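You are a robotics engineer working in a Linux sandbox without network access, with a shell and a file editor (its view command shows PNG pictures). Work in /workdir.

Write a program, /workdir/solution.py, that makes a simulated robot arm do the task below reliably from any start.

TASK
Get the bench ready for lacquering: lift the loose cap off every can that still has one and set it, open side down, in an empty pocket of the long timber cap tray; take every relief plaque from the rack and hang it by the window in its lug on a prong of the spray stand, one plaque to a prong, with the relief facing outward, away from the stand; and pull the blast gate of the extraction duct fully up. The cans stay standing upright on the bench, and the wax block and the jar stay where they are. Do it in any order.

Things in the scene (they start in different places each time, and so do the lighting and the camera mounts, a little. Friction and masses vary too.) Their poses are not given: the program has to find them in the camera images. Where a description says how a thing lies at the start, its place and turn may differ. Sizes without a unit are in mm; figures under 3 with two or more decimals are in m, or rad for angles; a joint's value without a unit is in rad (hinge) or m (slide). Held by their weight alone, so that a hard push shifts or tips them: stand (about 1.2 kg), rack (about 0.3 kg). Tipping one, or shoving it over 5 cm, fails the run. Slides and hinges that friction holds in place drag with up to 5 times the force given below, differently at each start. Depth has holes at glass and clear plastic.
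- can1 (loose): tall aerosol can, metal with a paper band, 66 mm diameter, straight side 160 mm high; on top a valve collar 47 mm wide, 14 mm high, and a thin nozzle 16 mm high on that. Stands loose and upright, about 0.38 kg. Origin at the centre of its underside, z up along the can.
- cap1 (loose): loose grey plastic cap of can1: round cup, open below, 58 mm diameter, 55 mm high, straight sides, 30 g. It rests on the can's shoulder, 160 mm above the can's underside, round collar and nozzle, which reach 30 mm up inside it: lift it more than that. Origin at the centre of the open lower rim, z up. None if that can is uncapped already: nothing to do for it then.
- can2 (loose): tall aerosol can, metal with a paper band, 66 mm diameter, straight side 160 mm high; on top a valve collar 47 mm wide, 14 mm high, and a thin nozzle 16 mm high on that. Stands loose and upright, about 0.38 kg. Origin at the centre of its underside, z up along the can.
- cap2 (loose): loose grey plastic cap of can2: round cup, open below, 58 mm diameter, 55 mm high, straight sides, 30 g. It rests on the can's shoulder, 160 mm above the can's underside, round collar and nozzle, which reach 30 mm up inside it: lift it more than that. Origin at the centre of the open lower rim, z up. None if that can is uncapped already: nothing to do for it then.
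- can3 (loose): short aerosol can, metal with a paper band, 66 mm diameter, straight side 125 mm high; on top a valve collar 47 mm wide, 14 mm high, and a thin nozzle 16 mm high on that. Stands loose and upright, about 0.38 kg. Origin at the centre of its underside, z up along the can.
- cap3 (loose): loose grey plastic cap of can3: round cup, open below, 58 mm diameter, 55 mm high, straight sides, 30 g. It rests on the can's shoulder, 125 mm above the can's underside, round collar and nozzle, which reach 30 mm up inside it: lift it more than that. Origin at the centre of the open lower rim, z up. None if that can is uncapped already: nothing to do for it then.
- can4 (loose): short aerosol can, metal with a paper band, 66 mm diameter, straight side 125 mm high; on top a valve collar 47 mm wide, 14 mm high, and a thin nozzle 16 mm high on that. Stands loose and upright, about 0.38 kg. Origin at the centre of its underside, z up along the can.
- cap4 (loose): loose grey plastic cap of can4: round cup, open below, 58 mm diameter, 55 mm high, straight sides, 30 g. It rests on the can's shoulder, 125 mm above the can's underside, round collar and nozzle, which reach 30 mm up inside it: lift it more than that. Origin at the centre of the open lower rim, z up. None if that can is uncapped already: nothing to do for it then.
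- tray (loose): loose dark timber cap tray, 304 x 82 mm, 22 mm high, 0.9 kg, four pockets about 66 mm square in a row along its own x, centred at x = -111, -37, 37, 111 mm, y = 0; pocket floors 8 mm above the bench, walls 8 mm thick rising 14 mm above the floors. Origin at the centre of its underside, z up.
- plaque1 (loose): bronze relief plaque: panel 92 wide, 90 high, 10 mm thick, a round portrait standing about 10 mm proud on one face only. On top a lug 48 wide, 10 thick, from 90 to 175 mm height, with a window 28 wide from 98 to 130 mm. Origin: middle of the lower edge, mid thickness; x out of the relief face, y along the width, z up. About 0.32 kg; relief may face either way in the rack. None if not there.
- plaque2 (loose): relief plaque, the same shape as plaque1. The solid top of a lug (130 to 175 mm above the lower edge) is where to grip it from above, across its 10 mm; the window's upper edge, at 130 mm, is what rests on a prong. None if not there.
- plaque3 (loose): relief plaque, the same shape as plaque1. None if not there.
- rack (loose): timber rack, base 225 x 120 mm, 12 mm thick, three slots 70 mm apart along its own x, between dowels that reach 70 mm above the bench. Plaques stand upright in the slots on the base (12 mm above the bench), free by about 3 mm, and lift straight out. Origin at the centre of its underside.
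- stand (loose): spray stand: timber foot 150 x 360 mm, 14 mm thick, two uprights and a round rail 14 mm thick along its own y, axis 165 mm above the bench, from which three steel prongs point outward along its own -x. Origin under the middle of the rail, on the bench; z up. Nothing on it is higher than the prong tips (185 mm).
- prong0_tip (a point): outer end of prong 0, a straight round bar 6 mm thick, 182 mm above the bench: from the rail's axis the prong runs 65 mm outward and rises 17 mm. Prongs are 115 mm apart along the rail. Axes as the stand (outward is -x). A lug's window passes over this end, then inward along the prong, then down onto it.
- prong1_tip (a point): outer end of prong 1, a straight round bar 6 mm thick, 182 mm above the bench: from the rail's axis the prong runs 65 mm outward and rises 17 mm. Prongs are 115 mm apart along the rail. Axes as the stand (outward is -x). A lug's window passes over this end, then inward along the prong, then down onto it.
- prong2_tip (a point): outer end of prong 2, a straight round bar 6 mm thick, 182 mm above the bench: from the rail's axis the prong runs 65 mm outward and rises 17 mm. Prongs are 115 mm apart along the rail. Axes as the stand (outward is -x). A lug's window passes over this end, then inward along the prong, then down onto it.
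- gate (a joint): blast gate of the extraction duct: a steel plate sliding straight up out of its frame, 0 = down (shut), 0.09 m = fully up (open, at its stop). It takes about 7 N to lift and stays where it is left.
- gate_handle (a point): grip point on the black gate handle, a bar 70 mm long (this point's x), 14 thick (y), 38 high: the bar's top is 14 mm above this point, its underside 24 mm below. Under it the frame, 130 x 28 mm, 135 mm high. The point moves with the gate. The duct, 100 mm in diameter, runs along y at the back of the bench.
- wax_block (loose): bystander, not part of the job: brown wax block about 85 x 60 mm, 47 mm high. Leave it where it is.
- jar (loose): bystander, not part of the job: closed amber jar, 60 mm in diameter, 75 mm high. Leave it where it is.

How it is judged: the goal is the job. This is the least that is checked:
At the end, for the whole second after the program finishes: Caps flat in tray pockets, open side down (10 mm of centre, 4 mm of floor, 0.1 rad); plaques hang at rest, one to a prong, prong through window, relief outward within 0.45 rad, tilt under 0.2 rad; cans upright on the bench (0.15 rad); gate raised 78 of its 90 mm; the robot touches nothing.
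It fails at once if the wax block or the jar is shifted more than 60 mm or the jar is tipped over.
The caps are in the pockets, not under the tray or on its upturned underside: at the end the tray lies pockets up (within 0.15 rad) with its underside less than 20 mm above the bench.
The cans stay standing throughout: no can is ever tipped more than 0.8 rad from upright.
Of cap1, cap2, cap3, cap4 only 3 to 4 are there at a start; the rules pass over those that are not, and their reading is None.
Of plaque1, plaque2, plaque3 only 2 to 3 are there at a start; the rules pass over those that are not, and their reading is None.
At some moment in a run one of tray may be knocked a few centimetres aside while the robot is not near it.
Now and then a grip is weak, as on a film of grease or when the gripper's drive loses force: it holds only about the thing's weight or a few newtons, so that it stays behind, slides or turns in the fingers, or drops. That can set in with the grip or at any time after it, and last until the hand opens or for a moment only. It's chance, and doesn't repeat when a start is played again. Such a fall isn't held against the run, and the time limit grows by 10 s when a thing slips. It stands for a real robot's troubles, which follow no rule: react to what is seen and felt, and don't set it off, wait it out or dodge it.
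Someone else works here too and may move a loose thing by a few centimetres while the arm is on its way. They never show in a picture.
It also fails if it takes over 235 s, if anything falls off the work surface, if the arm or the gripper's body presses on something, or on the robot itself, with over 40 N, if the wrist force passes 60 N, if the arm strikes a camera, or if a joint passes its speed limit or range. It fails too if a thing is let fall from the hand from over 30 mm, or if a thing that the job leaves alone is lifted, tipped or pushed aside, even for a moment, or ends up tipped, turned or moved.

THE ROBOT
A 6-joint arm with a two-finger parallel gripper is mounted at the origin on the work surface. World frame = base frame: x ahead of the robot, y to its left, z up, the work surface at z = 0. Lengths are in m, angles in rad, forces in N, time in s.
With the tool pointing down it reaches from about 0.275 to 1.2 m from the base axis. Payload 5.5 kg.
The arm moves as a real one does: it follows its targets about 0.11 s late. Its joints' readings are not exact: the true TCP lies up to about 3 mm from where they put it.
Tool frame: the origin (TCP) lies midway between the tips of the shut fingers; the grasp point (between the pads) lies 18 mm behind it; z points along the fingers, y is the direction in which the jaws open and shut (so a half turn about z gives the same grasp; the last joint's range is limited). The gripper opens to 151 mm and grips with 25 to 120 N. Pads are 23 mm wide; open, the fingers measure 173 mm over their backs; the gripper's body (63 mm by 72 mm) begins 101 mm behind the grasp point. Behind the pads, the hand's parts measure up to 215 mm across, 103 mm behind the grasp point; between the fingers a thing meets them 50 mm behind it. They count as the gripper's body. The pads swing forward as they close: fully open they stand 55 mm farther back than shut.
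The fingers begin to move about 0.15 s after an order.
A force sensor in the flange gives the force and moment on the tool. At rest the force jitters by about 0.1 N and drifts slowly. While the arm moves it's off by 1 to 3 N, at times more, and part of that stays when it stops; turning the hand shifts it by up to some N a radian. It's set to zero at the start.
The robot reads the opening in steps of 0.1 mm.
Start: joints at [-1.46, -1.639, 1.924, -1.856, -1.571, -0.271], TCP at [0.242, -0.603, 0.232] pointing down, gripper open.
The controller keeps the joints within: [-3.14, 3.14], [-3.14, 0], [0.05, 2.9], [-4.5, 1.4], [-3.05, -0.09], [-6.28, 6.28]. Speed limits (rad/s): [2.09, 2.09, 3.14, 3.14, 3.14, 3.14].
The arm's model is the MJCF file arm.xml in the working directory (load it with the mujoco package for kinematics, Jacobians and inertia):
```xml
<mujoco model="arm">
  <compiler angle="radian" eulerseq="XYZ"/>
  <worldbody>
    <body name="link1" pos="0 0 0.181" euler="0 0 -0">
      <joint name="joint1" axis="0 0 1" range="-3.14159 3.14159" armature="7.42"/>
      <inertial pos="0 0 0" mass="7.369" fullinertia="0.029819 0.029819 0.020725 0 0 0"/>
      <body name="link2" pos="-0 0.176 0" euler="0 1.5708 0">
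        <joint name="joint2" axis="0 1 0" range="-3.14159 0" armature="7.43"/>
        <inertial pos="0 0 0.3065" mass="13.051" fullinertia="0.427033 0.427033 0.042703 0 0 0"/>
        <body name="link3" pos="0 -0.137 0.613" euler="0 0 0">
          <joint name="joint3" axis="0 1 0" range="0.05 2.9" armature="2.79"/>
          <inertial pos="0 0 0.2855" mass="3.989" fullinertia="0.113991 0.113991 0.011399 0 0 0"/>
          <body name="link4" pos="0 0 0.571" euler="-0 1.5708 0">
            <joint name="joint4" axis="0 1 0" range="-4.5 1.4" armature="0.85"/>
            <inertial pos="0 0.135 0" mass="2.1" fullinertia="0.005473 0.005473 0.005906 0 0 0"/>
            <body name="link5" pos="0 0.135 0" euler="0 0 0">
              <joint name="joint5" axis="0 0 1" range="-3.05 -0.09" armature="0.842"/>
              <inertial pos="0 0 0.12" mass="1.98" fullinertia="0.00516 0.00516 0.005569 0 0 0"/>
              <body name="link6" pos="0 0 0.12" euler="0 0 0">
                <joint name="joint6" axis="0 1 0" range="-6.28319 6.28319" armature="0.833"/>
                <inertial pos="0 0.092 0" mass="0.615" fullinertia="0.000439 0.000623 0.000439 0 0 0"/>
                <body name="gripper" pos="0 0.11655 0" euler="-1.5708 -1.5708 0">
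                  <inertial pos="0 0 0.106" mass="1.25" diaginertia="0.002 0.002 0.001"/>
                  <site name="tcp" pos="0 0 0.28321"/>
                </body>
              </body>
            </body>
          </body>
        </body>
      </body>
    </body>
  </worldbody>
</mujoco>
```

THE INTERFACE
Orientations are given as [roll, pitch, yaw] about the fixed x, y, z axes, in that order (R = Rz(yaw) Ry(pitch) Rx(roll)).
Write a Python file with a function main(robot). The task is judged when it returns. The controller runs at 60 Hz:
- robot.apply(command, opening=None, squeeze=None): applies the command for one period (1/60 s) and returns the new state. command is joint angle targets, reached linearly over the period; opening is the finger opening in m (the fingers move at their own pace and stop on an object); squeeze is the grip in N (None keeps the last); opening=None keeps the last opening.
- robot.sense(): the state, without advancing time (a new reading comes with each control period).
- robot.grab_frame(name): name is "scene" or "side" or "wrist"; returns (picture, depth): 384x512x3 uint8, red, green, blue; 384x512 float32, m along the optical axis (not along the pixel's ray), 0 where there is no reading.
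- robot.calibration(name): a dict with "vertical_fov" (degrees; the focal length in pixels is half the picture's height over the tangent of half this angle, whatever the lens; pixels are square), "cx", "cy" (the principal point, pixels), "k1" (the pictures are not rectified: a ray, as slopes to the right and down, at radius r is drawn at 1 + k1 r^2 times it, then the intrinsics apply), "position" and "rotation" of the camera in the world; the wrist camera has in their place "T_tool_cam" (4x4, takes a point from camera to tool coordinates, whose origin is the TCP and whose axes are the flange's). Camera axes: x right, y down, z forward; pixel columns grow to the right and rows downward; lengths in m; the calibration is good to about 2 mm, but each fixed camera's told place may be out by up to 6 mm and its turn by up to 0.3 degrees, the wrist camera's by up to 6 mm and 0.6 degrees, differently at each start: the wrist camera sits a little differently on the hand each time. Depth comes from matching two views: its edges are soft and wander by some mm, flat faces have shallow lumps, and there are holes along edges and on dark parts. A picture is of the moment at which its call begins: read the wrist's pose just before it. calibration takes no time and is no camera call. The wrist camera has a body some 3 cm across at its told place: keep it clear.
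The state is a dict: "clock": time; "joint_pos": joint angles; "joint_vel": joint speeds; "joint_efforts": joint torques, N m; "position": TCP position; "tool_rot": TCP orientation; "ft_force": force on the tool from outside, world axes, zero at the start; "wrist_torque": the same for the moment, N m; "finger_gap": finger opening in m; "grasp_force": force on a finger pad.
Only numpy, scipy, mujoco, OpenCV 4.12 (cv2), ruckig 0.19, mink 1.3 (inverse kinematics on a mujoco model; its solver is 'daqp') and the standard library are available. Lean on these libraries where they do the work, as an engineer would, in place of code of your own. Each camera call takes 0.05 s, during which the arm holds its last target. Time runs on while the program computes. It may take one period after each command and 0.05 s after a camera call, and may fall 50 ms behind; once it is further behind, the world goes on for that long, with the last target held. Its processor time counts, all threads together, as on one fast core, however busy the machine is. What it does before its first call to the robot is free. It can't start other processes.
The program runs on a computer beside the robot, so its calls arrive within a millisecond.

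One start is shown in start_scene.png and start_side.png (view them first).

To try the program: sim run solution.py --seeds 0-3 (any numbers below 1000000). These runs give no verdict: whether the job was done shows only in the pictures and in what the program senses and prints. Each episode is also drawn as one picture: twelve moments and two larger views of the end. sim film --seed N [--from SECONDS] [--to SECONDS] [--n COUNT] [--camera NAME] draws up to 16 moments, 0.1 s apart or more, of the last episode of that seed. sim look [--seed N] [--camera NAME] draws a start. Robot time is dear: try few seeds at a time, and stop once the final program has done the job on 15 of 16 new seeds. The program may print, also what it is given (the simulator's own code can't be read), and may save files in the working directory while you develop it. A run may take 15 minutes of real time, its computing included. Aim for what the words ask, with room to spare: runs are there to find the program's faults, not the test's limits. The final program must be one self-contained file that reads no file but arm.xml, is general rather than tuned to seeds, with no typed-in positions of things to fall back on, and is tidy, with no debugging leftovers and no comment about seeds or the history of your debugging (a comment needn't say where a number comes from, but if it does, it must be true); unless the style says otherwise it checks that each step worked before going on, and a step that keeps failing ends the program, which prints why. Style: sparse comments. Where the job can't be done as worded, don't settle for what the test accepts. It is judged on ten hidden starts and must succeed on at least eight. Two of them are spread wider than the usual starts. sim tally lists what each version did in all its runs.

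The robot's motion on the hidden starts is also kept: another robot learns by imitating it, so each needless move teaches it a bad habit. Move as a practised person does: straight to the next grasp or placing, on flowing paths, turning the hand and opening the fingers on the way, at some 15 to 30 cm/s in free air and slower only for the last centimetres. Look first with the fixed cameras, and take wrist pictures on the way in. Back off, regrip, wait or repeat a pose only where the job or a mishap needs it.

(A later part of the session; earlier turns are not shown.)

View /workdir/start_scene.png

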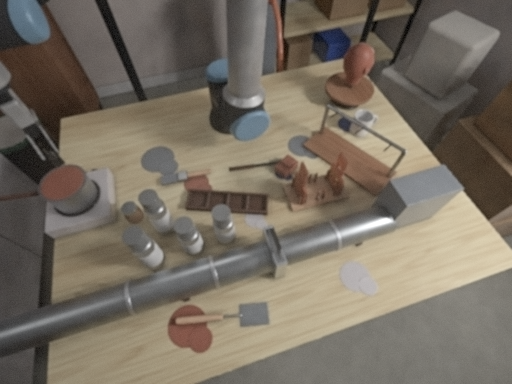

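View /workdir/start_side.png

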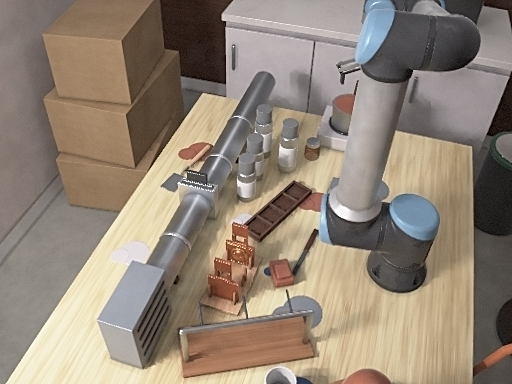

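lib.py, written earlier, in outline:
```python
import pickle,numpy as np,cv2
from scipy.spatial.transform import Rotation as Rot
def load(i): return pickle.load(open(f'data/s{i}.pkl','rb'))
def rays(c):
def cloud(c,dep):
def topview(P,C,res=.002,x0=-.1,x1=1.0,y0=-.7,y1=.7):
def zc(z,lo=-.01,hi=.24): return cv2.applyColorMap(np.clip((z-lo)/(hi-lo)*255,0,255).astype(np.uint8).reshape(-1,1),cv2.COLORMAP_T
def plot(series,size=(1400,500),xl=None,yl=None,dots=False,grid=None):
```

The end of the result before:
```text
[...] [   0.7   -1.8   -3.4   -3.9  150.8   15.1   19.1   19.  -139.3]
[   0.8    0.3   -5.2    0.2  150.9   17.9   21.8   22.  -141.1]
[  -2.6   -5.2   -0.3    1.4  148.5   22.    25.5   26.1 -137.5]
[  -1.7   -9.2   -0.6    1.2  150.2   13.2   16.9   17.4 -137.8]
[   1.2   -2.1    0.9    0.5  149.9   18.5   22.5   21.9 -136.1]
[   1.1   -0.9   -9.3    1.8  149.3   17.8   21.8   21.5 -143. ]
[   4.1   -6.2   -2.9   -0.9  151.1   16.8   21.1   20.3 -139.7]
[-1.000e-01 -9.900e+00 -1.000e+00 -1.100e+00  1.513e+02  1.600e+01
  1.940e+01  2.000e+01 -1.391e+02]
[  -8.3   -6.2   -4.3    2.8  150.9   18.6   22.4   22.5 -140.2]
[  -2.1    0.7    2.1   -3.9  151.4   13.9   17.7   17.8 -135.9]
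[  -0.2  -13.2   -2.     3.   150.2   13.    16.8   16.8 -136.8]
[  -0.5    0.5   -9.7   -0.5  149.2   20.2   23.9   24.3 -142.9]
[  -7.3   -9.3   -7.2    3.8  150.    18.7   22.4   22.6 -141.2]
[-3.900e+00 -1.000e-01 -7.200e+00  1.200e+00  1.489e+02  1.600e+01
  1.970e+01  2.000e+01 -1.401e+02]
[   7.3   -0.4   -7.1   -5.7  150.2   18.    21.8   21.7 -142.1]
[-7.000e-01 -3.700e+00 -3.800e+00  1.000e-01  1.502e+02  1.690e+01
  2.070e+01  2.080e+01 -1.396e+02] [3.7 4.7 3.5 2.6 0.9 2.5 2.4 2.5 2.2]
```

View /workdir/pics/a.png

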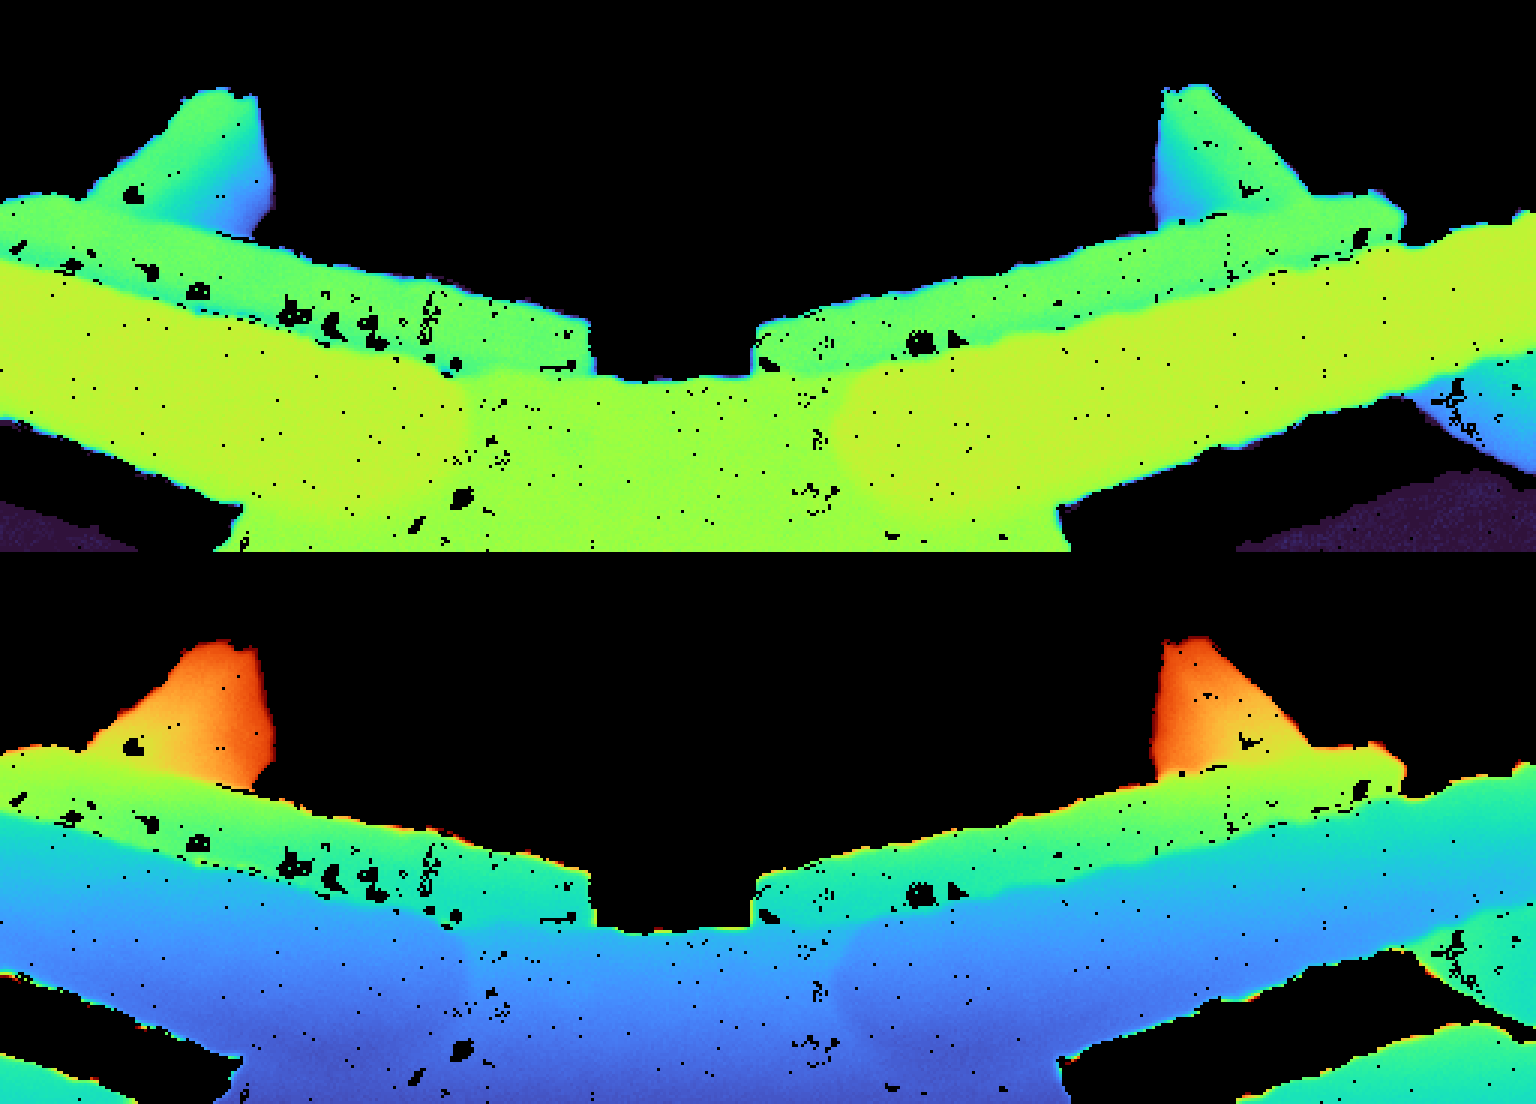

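```bash
cd /workdir; cat > p0_head.py <<'E'
"""Get the bench ready for lacquering: caps into the tray, plaques onto the stand, blast gate up."""
from dataclasses import dataclass

import cv2
import mujoco
import numpy as np
import ruckig
from scipy.spatial.transform import Rotation

cv2.setNumThreads(1)

DT = 1 / 60
CAP_R, CAP_H, CAN_R = 0.029, 0.055, 0.033
POCKETS, POCKET_FLOOR, TRAY_H = (-0.111, -0.037, 0.037, 0.111), 0.008, 0.022
PLAQUE_H, WINDOW_TOP, RACK_BASE = 0.175, 0.130, 0.012
PRONGS, PRONG_LEN, PRONG_RISE, RAIL_Z = (-0.115, 0.0, 0.115), 0.065, 0.017, 0.165
GATE_TRAVEL = 0.09
LINK_FACE_X = 0.0208    # tool x of the finger links' flat faces, measured with the wrist camera


class Failure(Exception):
    pass


def wrap(angle, period=2 * np.pi):
    return (angle + period / 2) % period - period / 2


def rot(rpy):
    return Rotation.from_euler("xyz", rpy).as_matrix()


def heading(yaw):
    return np.array([np.cos(yaw), np.sin(yaw)])


def to_local(pose, xy):
    c, s = heading(pose[2])
    return (np.asarray(xy)[..., :2] - pose[:2]) @ np.array([[c, -s], [s, c]])


def to_world(pose, xy):
    c, s = heading(pose[2])
    return np.asarray(xy) @ np.array([[c, s], [-s, c]]) + pose[:2]


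def dist(a, b):
    d = np.asarray(a)[..., :2] - np.asarray(b)[..., :2]
    return np.hypot(d[..., 0], d[..., 1])


E
cat > p1_see.py <<'E'
# ---------------------------------------------------------------- cameras

def bench_plane(points):
    near = points[np.abs(points[:, 2]) < 0.02]
    if len(near) < 300:
        return np.zeros(3)
    basis = np.c_[near[:, :2], np.ones(len(near))]
    plane = np.array([0, 0, np.percentile(near[:, 2], 35)])
    for band in (0.007, 0.005, 0.004, 0.003):
        keep = np.abs(near[:, 2] - basis @ plane) < band
        plane = np.linalg.lstsq(basis[keep], near[keep, 2], rcond=None)[0]
    return plane


class View:
    """A picture as world points, levelled on the bench. Steep marks walls and smeared depth edges."""

    def __init__(self, points, colour, steep, eye):
        self.points, self.colour, self.steep, self.eye = points, colour, steep, eye
        self.z = points[:, 2]

    def part(self, keep):
        keep = np.flatnonzero(keep)
        return View(self.points[keep], self.colour[keep], self.steep[keep], self.eye)

    def near(self, xy, radius, low=-1.0, high=1.0):
        dx, dy = self.points[:, 0] - float(xy[0]), self.points[:, 1] - float(xy[1])
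        return self.part((dx * dx + dy * dy < radius ** 2) & (self.z > low) & (self.z < high))

    def redness(self):
        colour = self.colour.astype(np.float32)
        return (colour[:, 0] - colour[:, 1]) / (colour[:, 0] + 10)

    def saturation(self):
        colour = self.colour.astype(np.float32)
        return (colour[:, 0] - colour[:, 2]) / (colour[:, 0] + 10)

    def __add__(self, other):
        return View(np.r_[self.points, other.points], np.r_[self.colour, other.colour],
                    np.r_[self.steep, other.steep], self.eye)

    def __len__(self):
        return len(self.z)


class Camera:
    def __init__(self, robot, name):
        self.robot, self.name = robot, name
        cal = robot.calibration(name)
        self.focal = 192 / np.tan(np.radians(cal["vertical_fov"]) / 2)
        u, v = np.meshgrid(np.arange(512), np.arange(384))
        x, y = (u - cal["cx"]) / self.focal, (v - cal["cy"]) / self.focal
        drawn = np.linspace(0, 1.2, 200)
        radius = drawn * (1 + cal["k1"] * drawn ** 2)
        scale = np.interp(np.hypot(x, y), radius, 1 / (1 + cal["k1"] * drawn ** 2))
        self.rays = np.dstack([x * scale, y * scale, np.ones_like(x)]).reshape(-1, 3).astype(np.float32)
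        if name == "wrist":
            mount = np.array(cal["T_tool_cam"])
            self.turn, self.place = mount[:3, :3], mount[:3, 3]
        else:
            self.turn, self.place = rot(cal["rotation"]), np.array(cal["position"])

    def cloud(self, depth):
        return (self.rays * depth.reshape(-1, 1)) @ self.turn.T.astype(np.float32) + self.place.astype(np.float32)

    def steepness(self, depth):
        kernel = np.ones((3, 3), np.uint8)
        span = cv2.dilate(depth, kernel) - cv2.erode(np.where(depth > 0, depth, np.float32(9)), kernel)
        return (span * float(self.focal) > 7 * depth).ravel()

    def calibrate_on_hand(self):
        """Shift the told wrist mount so that the open hand appears where it is."""
        state = self.robot.sense()
        depth = self.robot.grab_frame(self.name)[1]
        points = self.cloud(depth)[depth.ravel() > 0]
        tool = rot(state["tool_rot"])
        a, b, _ = bench_plane(points[::7] @ tool.T + state["position"])
        x, y, z = (points @ Rotation.from_rotvec(tool.T @ [-b, a, 0]).as_matrix().T).T
        pads = (np.abs(z + 0.077) < 0.011) & (np.abs(x + 0.002) < 0.006) & (np.abs(np.abs(y) - 0.075) < 0.011)
        links = (np.abs(z + 0.137) < 0.005) & (np.abs(np.abs(y) - 0.06) < 0.015) & (x > 0.01)
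        if min((pads & (y > 0)).sum(), (pads & (y < 0)).sum(), links.sum()) < 20:
            raise Failure("the wrist camera does not show the open hand")
        middle = (np.median(y[pads & (y > 0)]) + np.median(y[pads & (y < 0)])) / 2
        self.place = self.place - [np.median(x[links]) - LINK_FACE_X, middle, 0]

    def look(self):
        state = self.robot.sense()
        colour, depth = self.robot.grab_frame(self.name)
        points, eye, tcp = self.cloud(depth), self.place, np.array(state["position"])
        if self.name == "wrist":
            x, y, z = np.abs(points[:, 0]), np.abs(points[:, 1]), points[:, 2]
            half_gap = state["finger_gap"] / 2
            own = (x < 0.03) & (y < half_gap + 0.04) & (z < 0) & ((y > half_gap - 0.002) | (z < -0.06))
            tool = rot(state["tool_rot"])
            points, eye = points @ tool.T.astype(np.float32) + tcp.astype(np.float32), tool @ eye + tcp
            pivot = tcp
        else:
            own = (points[:, 2] > 0.3) | ((dist(points, tcp) < 0.09) & (points[:, 2] > tcp[2] - 0.01))
            pivot = np.zeros(3)
        seen = depth.ravel() > 0
        own = cv2.dilate((own & seen).astype(np.uint8).reshape(depth.shape), np.ones((5, 5), np.uint8))
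        keep = np.flatnonzero(seen & (own.ravel() == 0) & (points[:, 2] > -0.025))
        points = points[keep]
        a, b, c = bench_plane(points[::23])
        level = Rotation.from_rotvec([-b, a, 0]).as_matrix()
        shift = pivot - level @ pivot - [0, 0, a * pivot[0] + b * pivot[1] + c]
        points = points @ level.T.astype(np.float32) + shift.astype(np.float32)
        return View(points, colour.reshape(-1, 3)[keep], self.steepness(depth)[keep], eye)


# ---------------------------------------------------------------- finding things

class Grid:
    """Top-down raster of the bench."""
    CELL, ORIGIN, SHAPE = 0.004, np.array([-0.2, -0.9]), (330, 450)

    @classmethod
    def index(cls, xy):
        cells = np.rint((np.asarray(xy)[..., :2] - cls.ORIGIN) / cls.CELL).astype(np.int32)
        return np.clip(cells[..., 0], 0, cls.SHAPE[0] - 1), np.clip(cells[..., 1], 0, cls.SHAPE[1] - 1)

    @classmethod
    def place(cls, cell):
        return np.asarray(cell) * cls.CELL + cls.ORIGIN

    @classmethod
    def tops(cls, points):
        top = np.zeros(cls.SHAPE, np.float32)
        np.maximum.at(top, cls.index(points), points[:, 2].astype(np.float32))
        return top

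    @classmethod
    def disc(cls, radius):
        n = int(radius / cls.CELL + 0.5)
        return (np.hypot(*np.mgrid[-n:n + 1, -n:n + 1]) * cls.CELL <= radius + 1e-6).astype(np.uint8)

    @classmethod
    def draw(cls, image, a, b, radius, value):
        (i, j), (k, m) = cls.index(a), cls.index(b)
        cv2.line(image, (int(j), int(i)), (int(m), int(k)), float(value), max(1, round(2 * radius / cls.CELL)))


class Shape:
    """Plan-view template made of boxes (x, y, length, width, value), fitted to points that carry a value."""

    def __init__(self, boxes):
        self.half = np.array([max(abs(b[k]) + b[k + 2] / 2 for b in boxes) for k in (0, 1)]) + 0.03
        self.half = np.ceil(self.half / Grid.CELL) * Grid.CELL
        x, y = np.meshgrid(*(np.arange(-h, h + 1e-6, 0.0005) for h in self.half), indexing="ij")
        image = np.zeros(x.shape, np.float32)
        for cx, cy, length, width, value in boxes:
            image[(np.abs(x - cx) < length / 2 + 1e-6) & (np.abs(y - cy) < width / 2 + 1e-6)] = value
        self.image = cv2.GaussianBlur(image, (0, 0), 5)
        self.coarse = np.ascontiguousarray(cv2.GaussianBlur(image, (0, 0), 6)[::8, ::8])

    def at(self, local):
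        cells = ((local + self.half) / 0.0005).astype(np.float32).reshape(-1, local.shape[-2], 2)
        return cv2.remap(self.image, cells[..., 1], cells[..., 0], cv2.INTER_LINEAR).reshape(local.shape[:-1])

    def search(self, xy, value, centre, reach, yaws):
        half = self.half + np.ceil(reach / Grid.CELL) * Grid.CELL
        size = np.rint(2 * half / Grid.CELL).astype(int) + 1
        best = (-np.inf, None)
        for yaw in yaws:
            frame = np.r_[centre[:2], yaw]
            cells = np.rint((to_local(frame, xy) + half) / Grid.CELL).astype(int)
            inside = (cells[:, 0] >= 0) & (cells[:, 1] >= 0) & (cells[:, 0] < size[0]) & (cells[:, 1] < size[1])
            flat = cells[inside, 0] * size[1] + cells[inside, 1]
            count = np.bincount(flat, minlength=size.prod()).reshape(size)
            mean = np.bincount(flat, value[inside], size.prod()).reshape(size) / np.maximum(count, 1)
            score = (2 * cv2.matchTemplate(mean.astype(np.float32), self.coarse, cv2.TM_CCORR)
                     - cv2.matchTemplate((count > 0).astype(np.float32), self.coarse ** 2, cv2.TM_CCORR))
            peak = np.array(np.unravel_index(score.argmax(), score.shape))
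            if score.max() > best[0]:
                best = (score.max(), np.r_[to_world(frame, peak * Grid.CELL - half + self.half), yaw])
        return best[1], best[0] / (self.coarse ** 2).sum()

    def refine(self, xy, value, pose):
        inside = np.flatnonzero((np.abs(to_local(pose, xy)) < self.half - 0.015).all(1))
        inside = inside[::len(inside) // 4000 + 1]
        if len(inside) == 0:
            return pose
        xy, value, pose = xy[inside], value[inside], np.array(pose)
        grid = np.mgrid[-1:2, -1:2].reshape(2, -1).T
        for step in (0.003, 0.002, 0.0012, 0.0007, 0.0004):
            turns = np.array([-1, 0, 1]) * step / (self.half.max() - 0.03) * 1.5
            local = np.array([to_local(pose + [0, 0, turn], xy) for turn in turns], np.float32)
            model = self.at(local[:, None] - (grid * step).astype(np.float32)[None, :, None])
            t, k = np.unravel_index(((2 * value - model) * model).sum(-1).argmax(), (3, 9))
            pose[2] += turns[t]
            pose[:2] = to_world(pose, grid[k] * step)
        return pose

    def fit(self, xy, value, centre, reach, yaws):
        skip = len(xy) // 12000 + 1
        pose, share = self.search(xy[::skip], value[::skip], centre, reach, yaws)
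        return self.refine(xy, value, pose), share


TRAY = Shape([(0, 0, 0.304, 0.082, TRAY_H)] + [(x, 0, 0.066, 0.066, POCKET_FLOOR) for x in POCKETS])
TRAY_OUTLINE = Shape([(0, 0, 0.304, 0.082, 1)])
STAND = Shape([(0, 0, 0.014, 0.33, 0.7)] + [(-0.036, y, 0.058, 0.008, 1) for y in PRONGS])
STAND_FOOT = Shape([(0, 0, 0.15, 0.36, 0.014)])
LUG = Shape([(0, 0, 0.010, 0.048, 1)])
PANEL = Shape([(0, 0, 0.010, 0.092, 1)])
HANDLE = Shape([(0, 0, 0.070, 0.014, 1)])


@dataclass(eq=False)
class Can:
    xy: np.ndarray
    top: float
    capped: bool


@dataclass(eq=False)
class Plaque:
    pose: np.ndarray    # top of the lug: x, y and the direction of one face
    relief: float = 0   # evidence that this face carries the relief


def peaks(score, floor, spacing, most):
    found, score = [], score.copy()
    while len(found) < most and score.max() > floor:
        found.append(Grid.place(np.unravel_index(score.argmax(), score.shape)))
        Grid.draw(score, found[-1], found[-1], spacing, 0)
    return found


def cover(mask, radius):
    disc = Grid.disc(radius).astype(np.float32)
    return cv2.filter2D(mask.astype(np.float32), -1, disc / disc.sum())


def in_reach(view):
    radius = dist(view.points, (0, 0))
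    return view.part((radius > 0.26) & (radius < 1.0) & (view.points[:, 0] > 0.12))


def find_duct(view):
    """x of the duct's axis."""
    x = view.points[(np.abs(view.z - 0.11) < 0.02) & ~view.steep, 0]
    counts, edges = np.histogram(x, np.arange(0.2, 1.1, 0.005))
    middle = edges[np.convolve(counts, np.ones(15), "same").argmax()]
    return float(np.mean(np.percentile(x[np.abs(x - middle) < 0.06], [5, 95])))


def find_cans(view):
    grey = view.part((view.z > 0.11) & (view.z < 0.24) & (view.saturation() < 0.25) & ~view.steep)
    high = cv2.morphologyEx(Grid.tops(grey.points), cv2.MORPH_CLOSE, Grid.disc(0.008)) > 0
    outer, inner = Grid.disc(0.056).sum(), Grid.disc(0.042).sum()
    ring = (cover(high, 0.056) * outer - cover(high, 0.042) * inner) / (outer - inner)
    cans = []
    for xy in peaks(cover(high, 0.032) - 1.5 * ring, 0.4, 0.06, 4):
        top = np.percentile(grey.near(xy, 0.025).z, 70)
        lid = grey.near(xy, 0.04, top - 0.008)
        cans.append(Can(lid.points[:, :2].mean(0).astype(float), float(top), top > 0.16))
    return cans


def find_lugs(view):
    bronze = view.part((view.z > 0.15) & (view.z < 0.205) & (view.redness() > 0.2))
    density = np.zeros(Grid.SHAPE, np.float32)
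    np.add.at(density, Grid.index(bronze.points), 1)
    density = cv2.GaussianBlur(density, (0, 0), 2.5)
    spots = peaks(density, max(0.25 * density.max(), 0.15), 0.045, 3)
    return [bronze.near(xy, 0.033).points[:, :2].mean(0).astype(float) for xy in spots]


def find_tray(view, centre, reach):
    low = view.near(centre, reach + 0.2, high=0.032)
    shade = low.colour[:, 1] / np.median(low.colour[:, 1])
    dark = ((shade < 0.55) & (low.z > 0.003)).astype(np.float32)
    return TRAY_OUTLINE.fit(low.points[:, :2], dark, centre, reach, np.arange(0, np.pi, 0.08))


def find_stand(view, centre, reach):
    """The rail gives the line of the stand; its foot reaches farther on the side of the prongs."""
    rail = view.part((np.abs(view.z - 0.168) < 0.02) & (view.redness() < 0.2))
    pose, share = STAND.fit(rail.points[:, :2], np.ones(len(rail)), centre, reach, np.arange(0, 2 * np.pi, 0.06))
    return pose, share


E
cat > fake.py <<'E'
from lib import *
class Fake:
    def __init__(s,d): s.d=d;s.k=0;s.over=None
    def sense(s): return s.over[0] if s.over else s.d['state']
    def calibration(s,n): return s.d[n+'_cal']
    def grab_frame(s,n):
        if s.over: return s.over[1]
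        s.k+=1;return s.d[n][s.k%3]
E
cat p0_head.py p1_see.py > see.py; cat > t2.py <<'E'
from fake import *
from see import *
import time
ims=[]
for i in range(16):
    r=Fake(load(i));sc=Camera(r,'scene');sd=Camera(r,'side');t=time.process_time()
    a=in_reach(sc.look());b=in_reach(sd.look());t1=time.process_time()-t
    dx=find_duct(a);a=a.part(a.points[:,0]<dx-.06);b=b.part(b.points[:,0]<dx-.06)
    cans=find_cans(a);lugs=find_lugs(a);tr,sh=find_tray(a+b,np.array([.45,0]),.5)
    v=a+b
    for c in cans: v=v.part(dist(v.points,c.xy)>.06)
    st,s2=find_stand(v,np.array([.45,0]),.5)
    print(i,round(dx,3),[round(c.top,3) for c in cans],len(lugs),tr.round(2),round(sh,2),st.round(2),round(s2,2),round(t1,3),round(time.process_time()-t,2))
    im=topview(v.points,v.colour[:,::-1],res=.002,x0=.15,x1=.7,y0=-.65,y1=.65);im=cv2.morphologyEx(im,cv2.MORPH_CLOSE,np.ones((2,2)))
    f=lambda p:(int((.65-p[1])/.002),int((.7-p[0])/.002))
    for c in cans: cv2.circle(im,f(c.xy),15,(0,255,0) if c.capped else (0,0,255))
    for l in lugs: cv2.circle(im,f(l),5,(255,255,0))
    for x in POCKETS: cv2.circle(im,f(to_world(tr,[x,0])),15,(255,255,0))
    for y in PRONGS: cv2.line(im,f(to_world(st,[0,y])),f(to_world(st,[-.065,y])),(0,255,0))
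    cv2.line(im,f(to_world(st,[0,-.165])),f(to_world(st,[0,.165])),(0,255,0))
    ims.append(im)
ims+=[im*0]*2
cv2.imwrite('pics/a.png',np.vstack([np.hstack(ims[k*3:k*3+3]) for k in range(6)]))
E
python t2.py
```

View /workdir/pics/a.png

```text
0 0.692 [0.216, 0.179, 0.216, 0.14] 3 [ 0.41 -0.27  2.04] 0.27 [0.42 0.39 1.96] 0.66 0.133 1.03
1 0.699 [0.216, 0.18, 0.181, 0.174] 3 [ 0.44 -0.19  1.48] 0.2 [ 0.62  0.48 -0.02] 0.74 0.174 1.03
2 0.702 [0.18, 0.213, 0.215, 0.179] 3 [ 0.44 -0.16  1.66] 0.13 [0.51 0.36 2.1 ] 0.72 0.152 1.02
3 0.69 [0.214, 0.217, 0.18, 0.14] 3 [ 0.41 -0.27  2.04] 0.21 [0.62 0.48 0.01] 0.89 0.138 1.01
4 0.694 [0.179, 0.17, 0.214, 0.178] 3 [ 0.45 -0.15  1.59] 0.2 [0.44 0.32 1.99] 0.69 0.177 1.06
5 0.689 [0.214, 0.178, 0.179, 0.214] 3 [ 0.36 -0.24  1.28] 0.12 [0.34 0.44 2.18] 0.74 0.164 1.0
6 0.704 [0.215, 0.178, 0.179, 0.172] 3 [ 0.43 -0.14  1.6 ] 0.09 [0.49 0.34 2.06] 0.74 0.113 1.07
7 0.697 [0.216, 0.217, 0.18, 0.18] 3 [ 0.43 -0.17  1.58] 0.1 [0.46 0.34 2.  ] 0.69 0.129 1.04
8 0.698 [0.18, 0.215, 0.213, 0.179] 3 [ 0.35 -0.26  1.49] 0.09 [0.51 0.38 2.18] 0.75 0.15 0.96
9 0.689 [0.179, 0.215, 0.181, 0.173] 3 [ 0.37 -0.2   1.18] 0.22 [0.51 0.37 2.06] 0.68 0.149 1.12
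10 0.704 [0.215, 0.215, 0.18, 0.18] 3 [ 0.44 -0.17  1.52] 0.02 [0.53 0.34 5.08] 0.81 0.117 1.0
11 0.701 [0.213, 0.213, 0.179, 0.178] 3 [ 0.45 -0.17  1.62] 0.08 [0.44 0.34 1.95] 0.74 0.125 1.01
12 0.705 [0.215, 0.18, 0.216, 0.179] 3 [ 0.43 -0.13  1.54] 0.18 [0.44 0.39 2.01] 0.72 0.168 1.11
13 0.702 [0.213, 0.18, 0.179, 0.215] 3 [ 0.42 -0.16  1.55] 0.1 [0.45 0.34 2.01] 0.68 0.099 0.95
14 0.699 [0.213, 0.214, 0.179, 0.18] 3 [ 0.44 -0.16  1.49] 0.14 [0.49 0.33 1.96] 0.77 0.113 1.0
15 0.695 [0.18, 0.215, 0.173, 0.179] 3 [ 0.39 -0.18  2.28] 0.27 [0.39 0.42 1.95] 0.67 0.143 1.05
```

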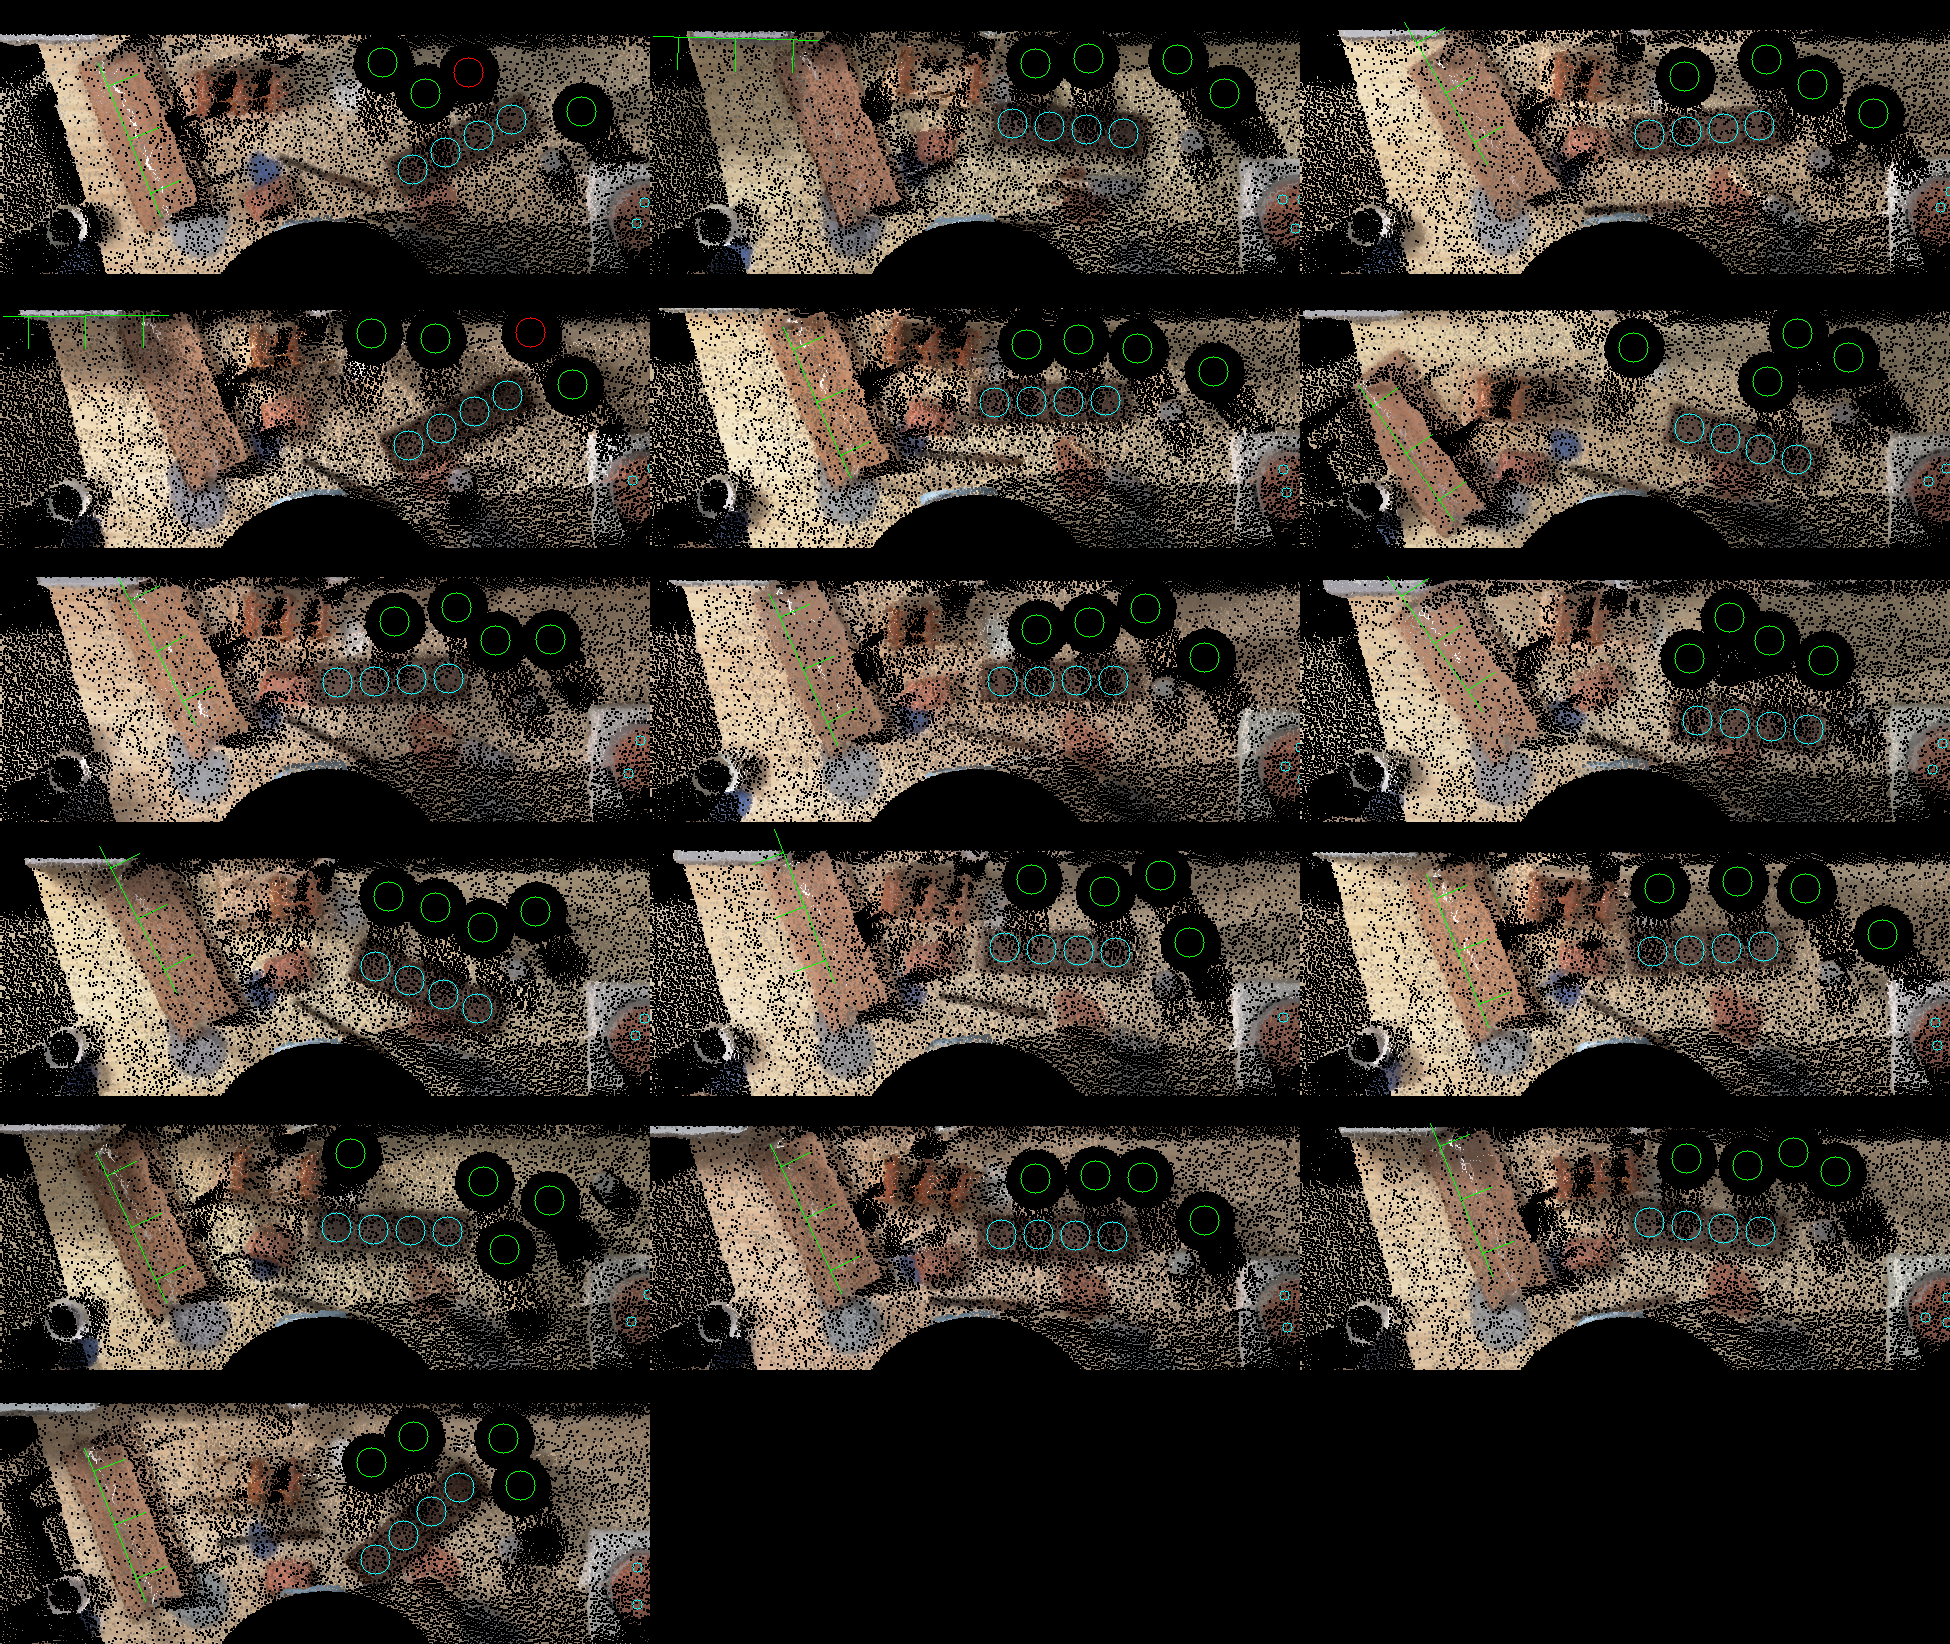

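```bash
cd /workdir; cat > t3.py <<'E'
from fake import *
from see import *
for i in range(16):
    r=Fake(load(i));a=in_reach(Camera(r,'scene').look());b=in_reach(Camera(r,'side').look())
    tr,sh=find_tray(a+b,np.array([.45,0]),.5);o=[]
    for v in a,b:
        ref=np.median(v.colour[abs(v.z)<.005],0)
        t=v.part((abs(to_local(tr,v.points))<[.14,.033]).all(1)&(v.z<.03))
        low=v.part((v.z<.03)&(v.z>.008)&(v.points[:,1]>.3)&(v.points[:,0]<.55)&(v.points[:,0]>.33))
        lug=v.part((v.z>.15)&(v.z<.2)&(abs(v.points[:,1]-.15)<.1)&(v.points[:,0]<.6)&(v.saturation()>.3))
        o+=[np.percentile(t.colour[:,1]/ref[1],[50,90]).round(2),'foot',np.percentile(low.colour[:,1]/ref[1],[10,50]).round(2),np.median(low.redness()).round(2),'bench',round((ref[0]-ref[1])/(ref[0]+10),2),'lug',np.percentile(lug.redness(),[10,50]).round(2),'|']
    print(i,*o)
E
python t3.py
```

```text
0 [0.42 0.47] foot [0.89 0.97] 0.17 bench 0.08 lug [0.24 0.29] | [0.34 0.39] foot [0.69 0.75] 0.26 bench 0.14 lug [0.32 0.43] |
1 [0.25 0.36] foot [0.5  0.63] 0.23 bench 0.07 lug [0.27 0.3 ] | [0.3  0.43] foot [0.49 0.68] 0.25 bench 0.1 lug [0.33 0.38] |
2 [0.44 0.5 ] foot [0.77 0.81] 0.19 bench 0.1 lug [0.26 0.29] | [0.38 0.47] foot [0.63 0.67] 0.24 bench 0.11 lug [0.35 0.39] |
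3 [0.27 0.37] foot [0.39 0.64] 0.2 bench 0.1 lug [0.26 0.32] | [0.28 0.4 ] foot [0.38 0.62] 0.23 bench 0.1 lug [0.28 0.43] |
4 [0.36 0.42] foot [0.71 0.77] 0.21 bench 0.09 lug [0.23 0.28] | [0.33 0.38] foot [0.58 0.65] 0.27 bench 0.09 lug [0.36 0.41] |
5 [0.46 0.51] foot [0.72 0.82] 0.2 bench 0.09 lug [0.24 0.27] | [0.42 0.47] foot [0.63 0.71] 0.26 bench 0.13 lug [0.34 0.37] |
6 [0.55 0.7 ] foot [1.05 1.13] 0.18 bench 0.12 lug [0.23 0.3 ] | [0.44 0.53] foot [0.76 0.84] 0.25 bench 0.15 lug [0.35 0.41] |
7 [0.46 0.51] foot [0.85 0.92] 0.16 bench 0.12 lug [0.26 0.31] | [0.4  0.44] foot [0.62 0.66] 0.24 bench 0.13 lug [0.39 0.41] |
8 [0.42 0.51] foot [0.92 0.99] 0.15 bench 0.07 lug [0.21 0.25] | [0.42 0.47] foot [0.69 0.74] 0.25 bench 0.12 lug [0.35 0.36] |
9 [0.32 0.37] foot [0.57 0.68] 0.2 bench 0.08 lug [0.24 0.3 ] | [0.34 0.4 ] foot [0.51 0.61] 0.24 bench 0.08 lug [0.27 0.37] |
10 [0.48 0.54] foot [0.86 0.91] 0.18 bench 0.09 lug [0.23 0.27] | [0.45 0.5 ] foot [0.7  0.74] 0.24 bench 0.11 lug [0.3  0.36] |
11 [0.41 0.47] foot [0.79 0.84] 0.2 bench 0.09 lug [0.27 0.32] | [0.42 0.47] foot [0.7  0.75] 0.25 bench 0.11 lug [0.34 0.38] |
12 [0.35 0.42] foot [0.39 0.56] 0.21 bench 0.08 lug [0.19 0.24] | [0.32 0.43] foot [0.36 0.57] 0.26 bench 0.11 lug [0.31 0.4 ] |
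13 [0.39 0.47] foot [0.64 0.71] 0.2 bench 0.1 lug [0.27 0.3 ] | [0.39 0.47] foot [0.58 0.68] 0.25 bench 0.15 lug [0.33 0.45] |
14 [0.48 0.53] foot [0.71 0.77] 0.18 bench 0.09 lug [0.23 0.28] | [0.37 0.44] foot [0.55 0.69] 0.24 bench 0.12 lug [0.31 0.42] |
15 [0.29 0.38] foot [0.62 0.72] 0.21 bench 0.1 lug [0.25 0.31] | [0.32 0.41] foot [0.51 0.7 ] 0.24 bench 0.13 lug [0.31 0.41] |
```

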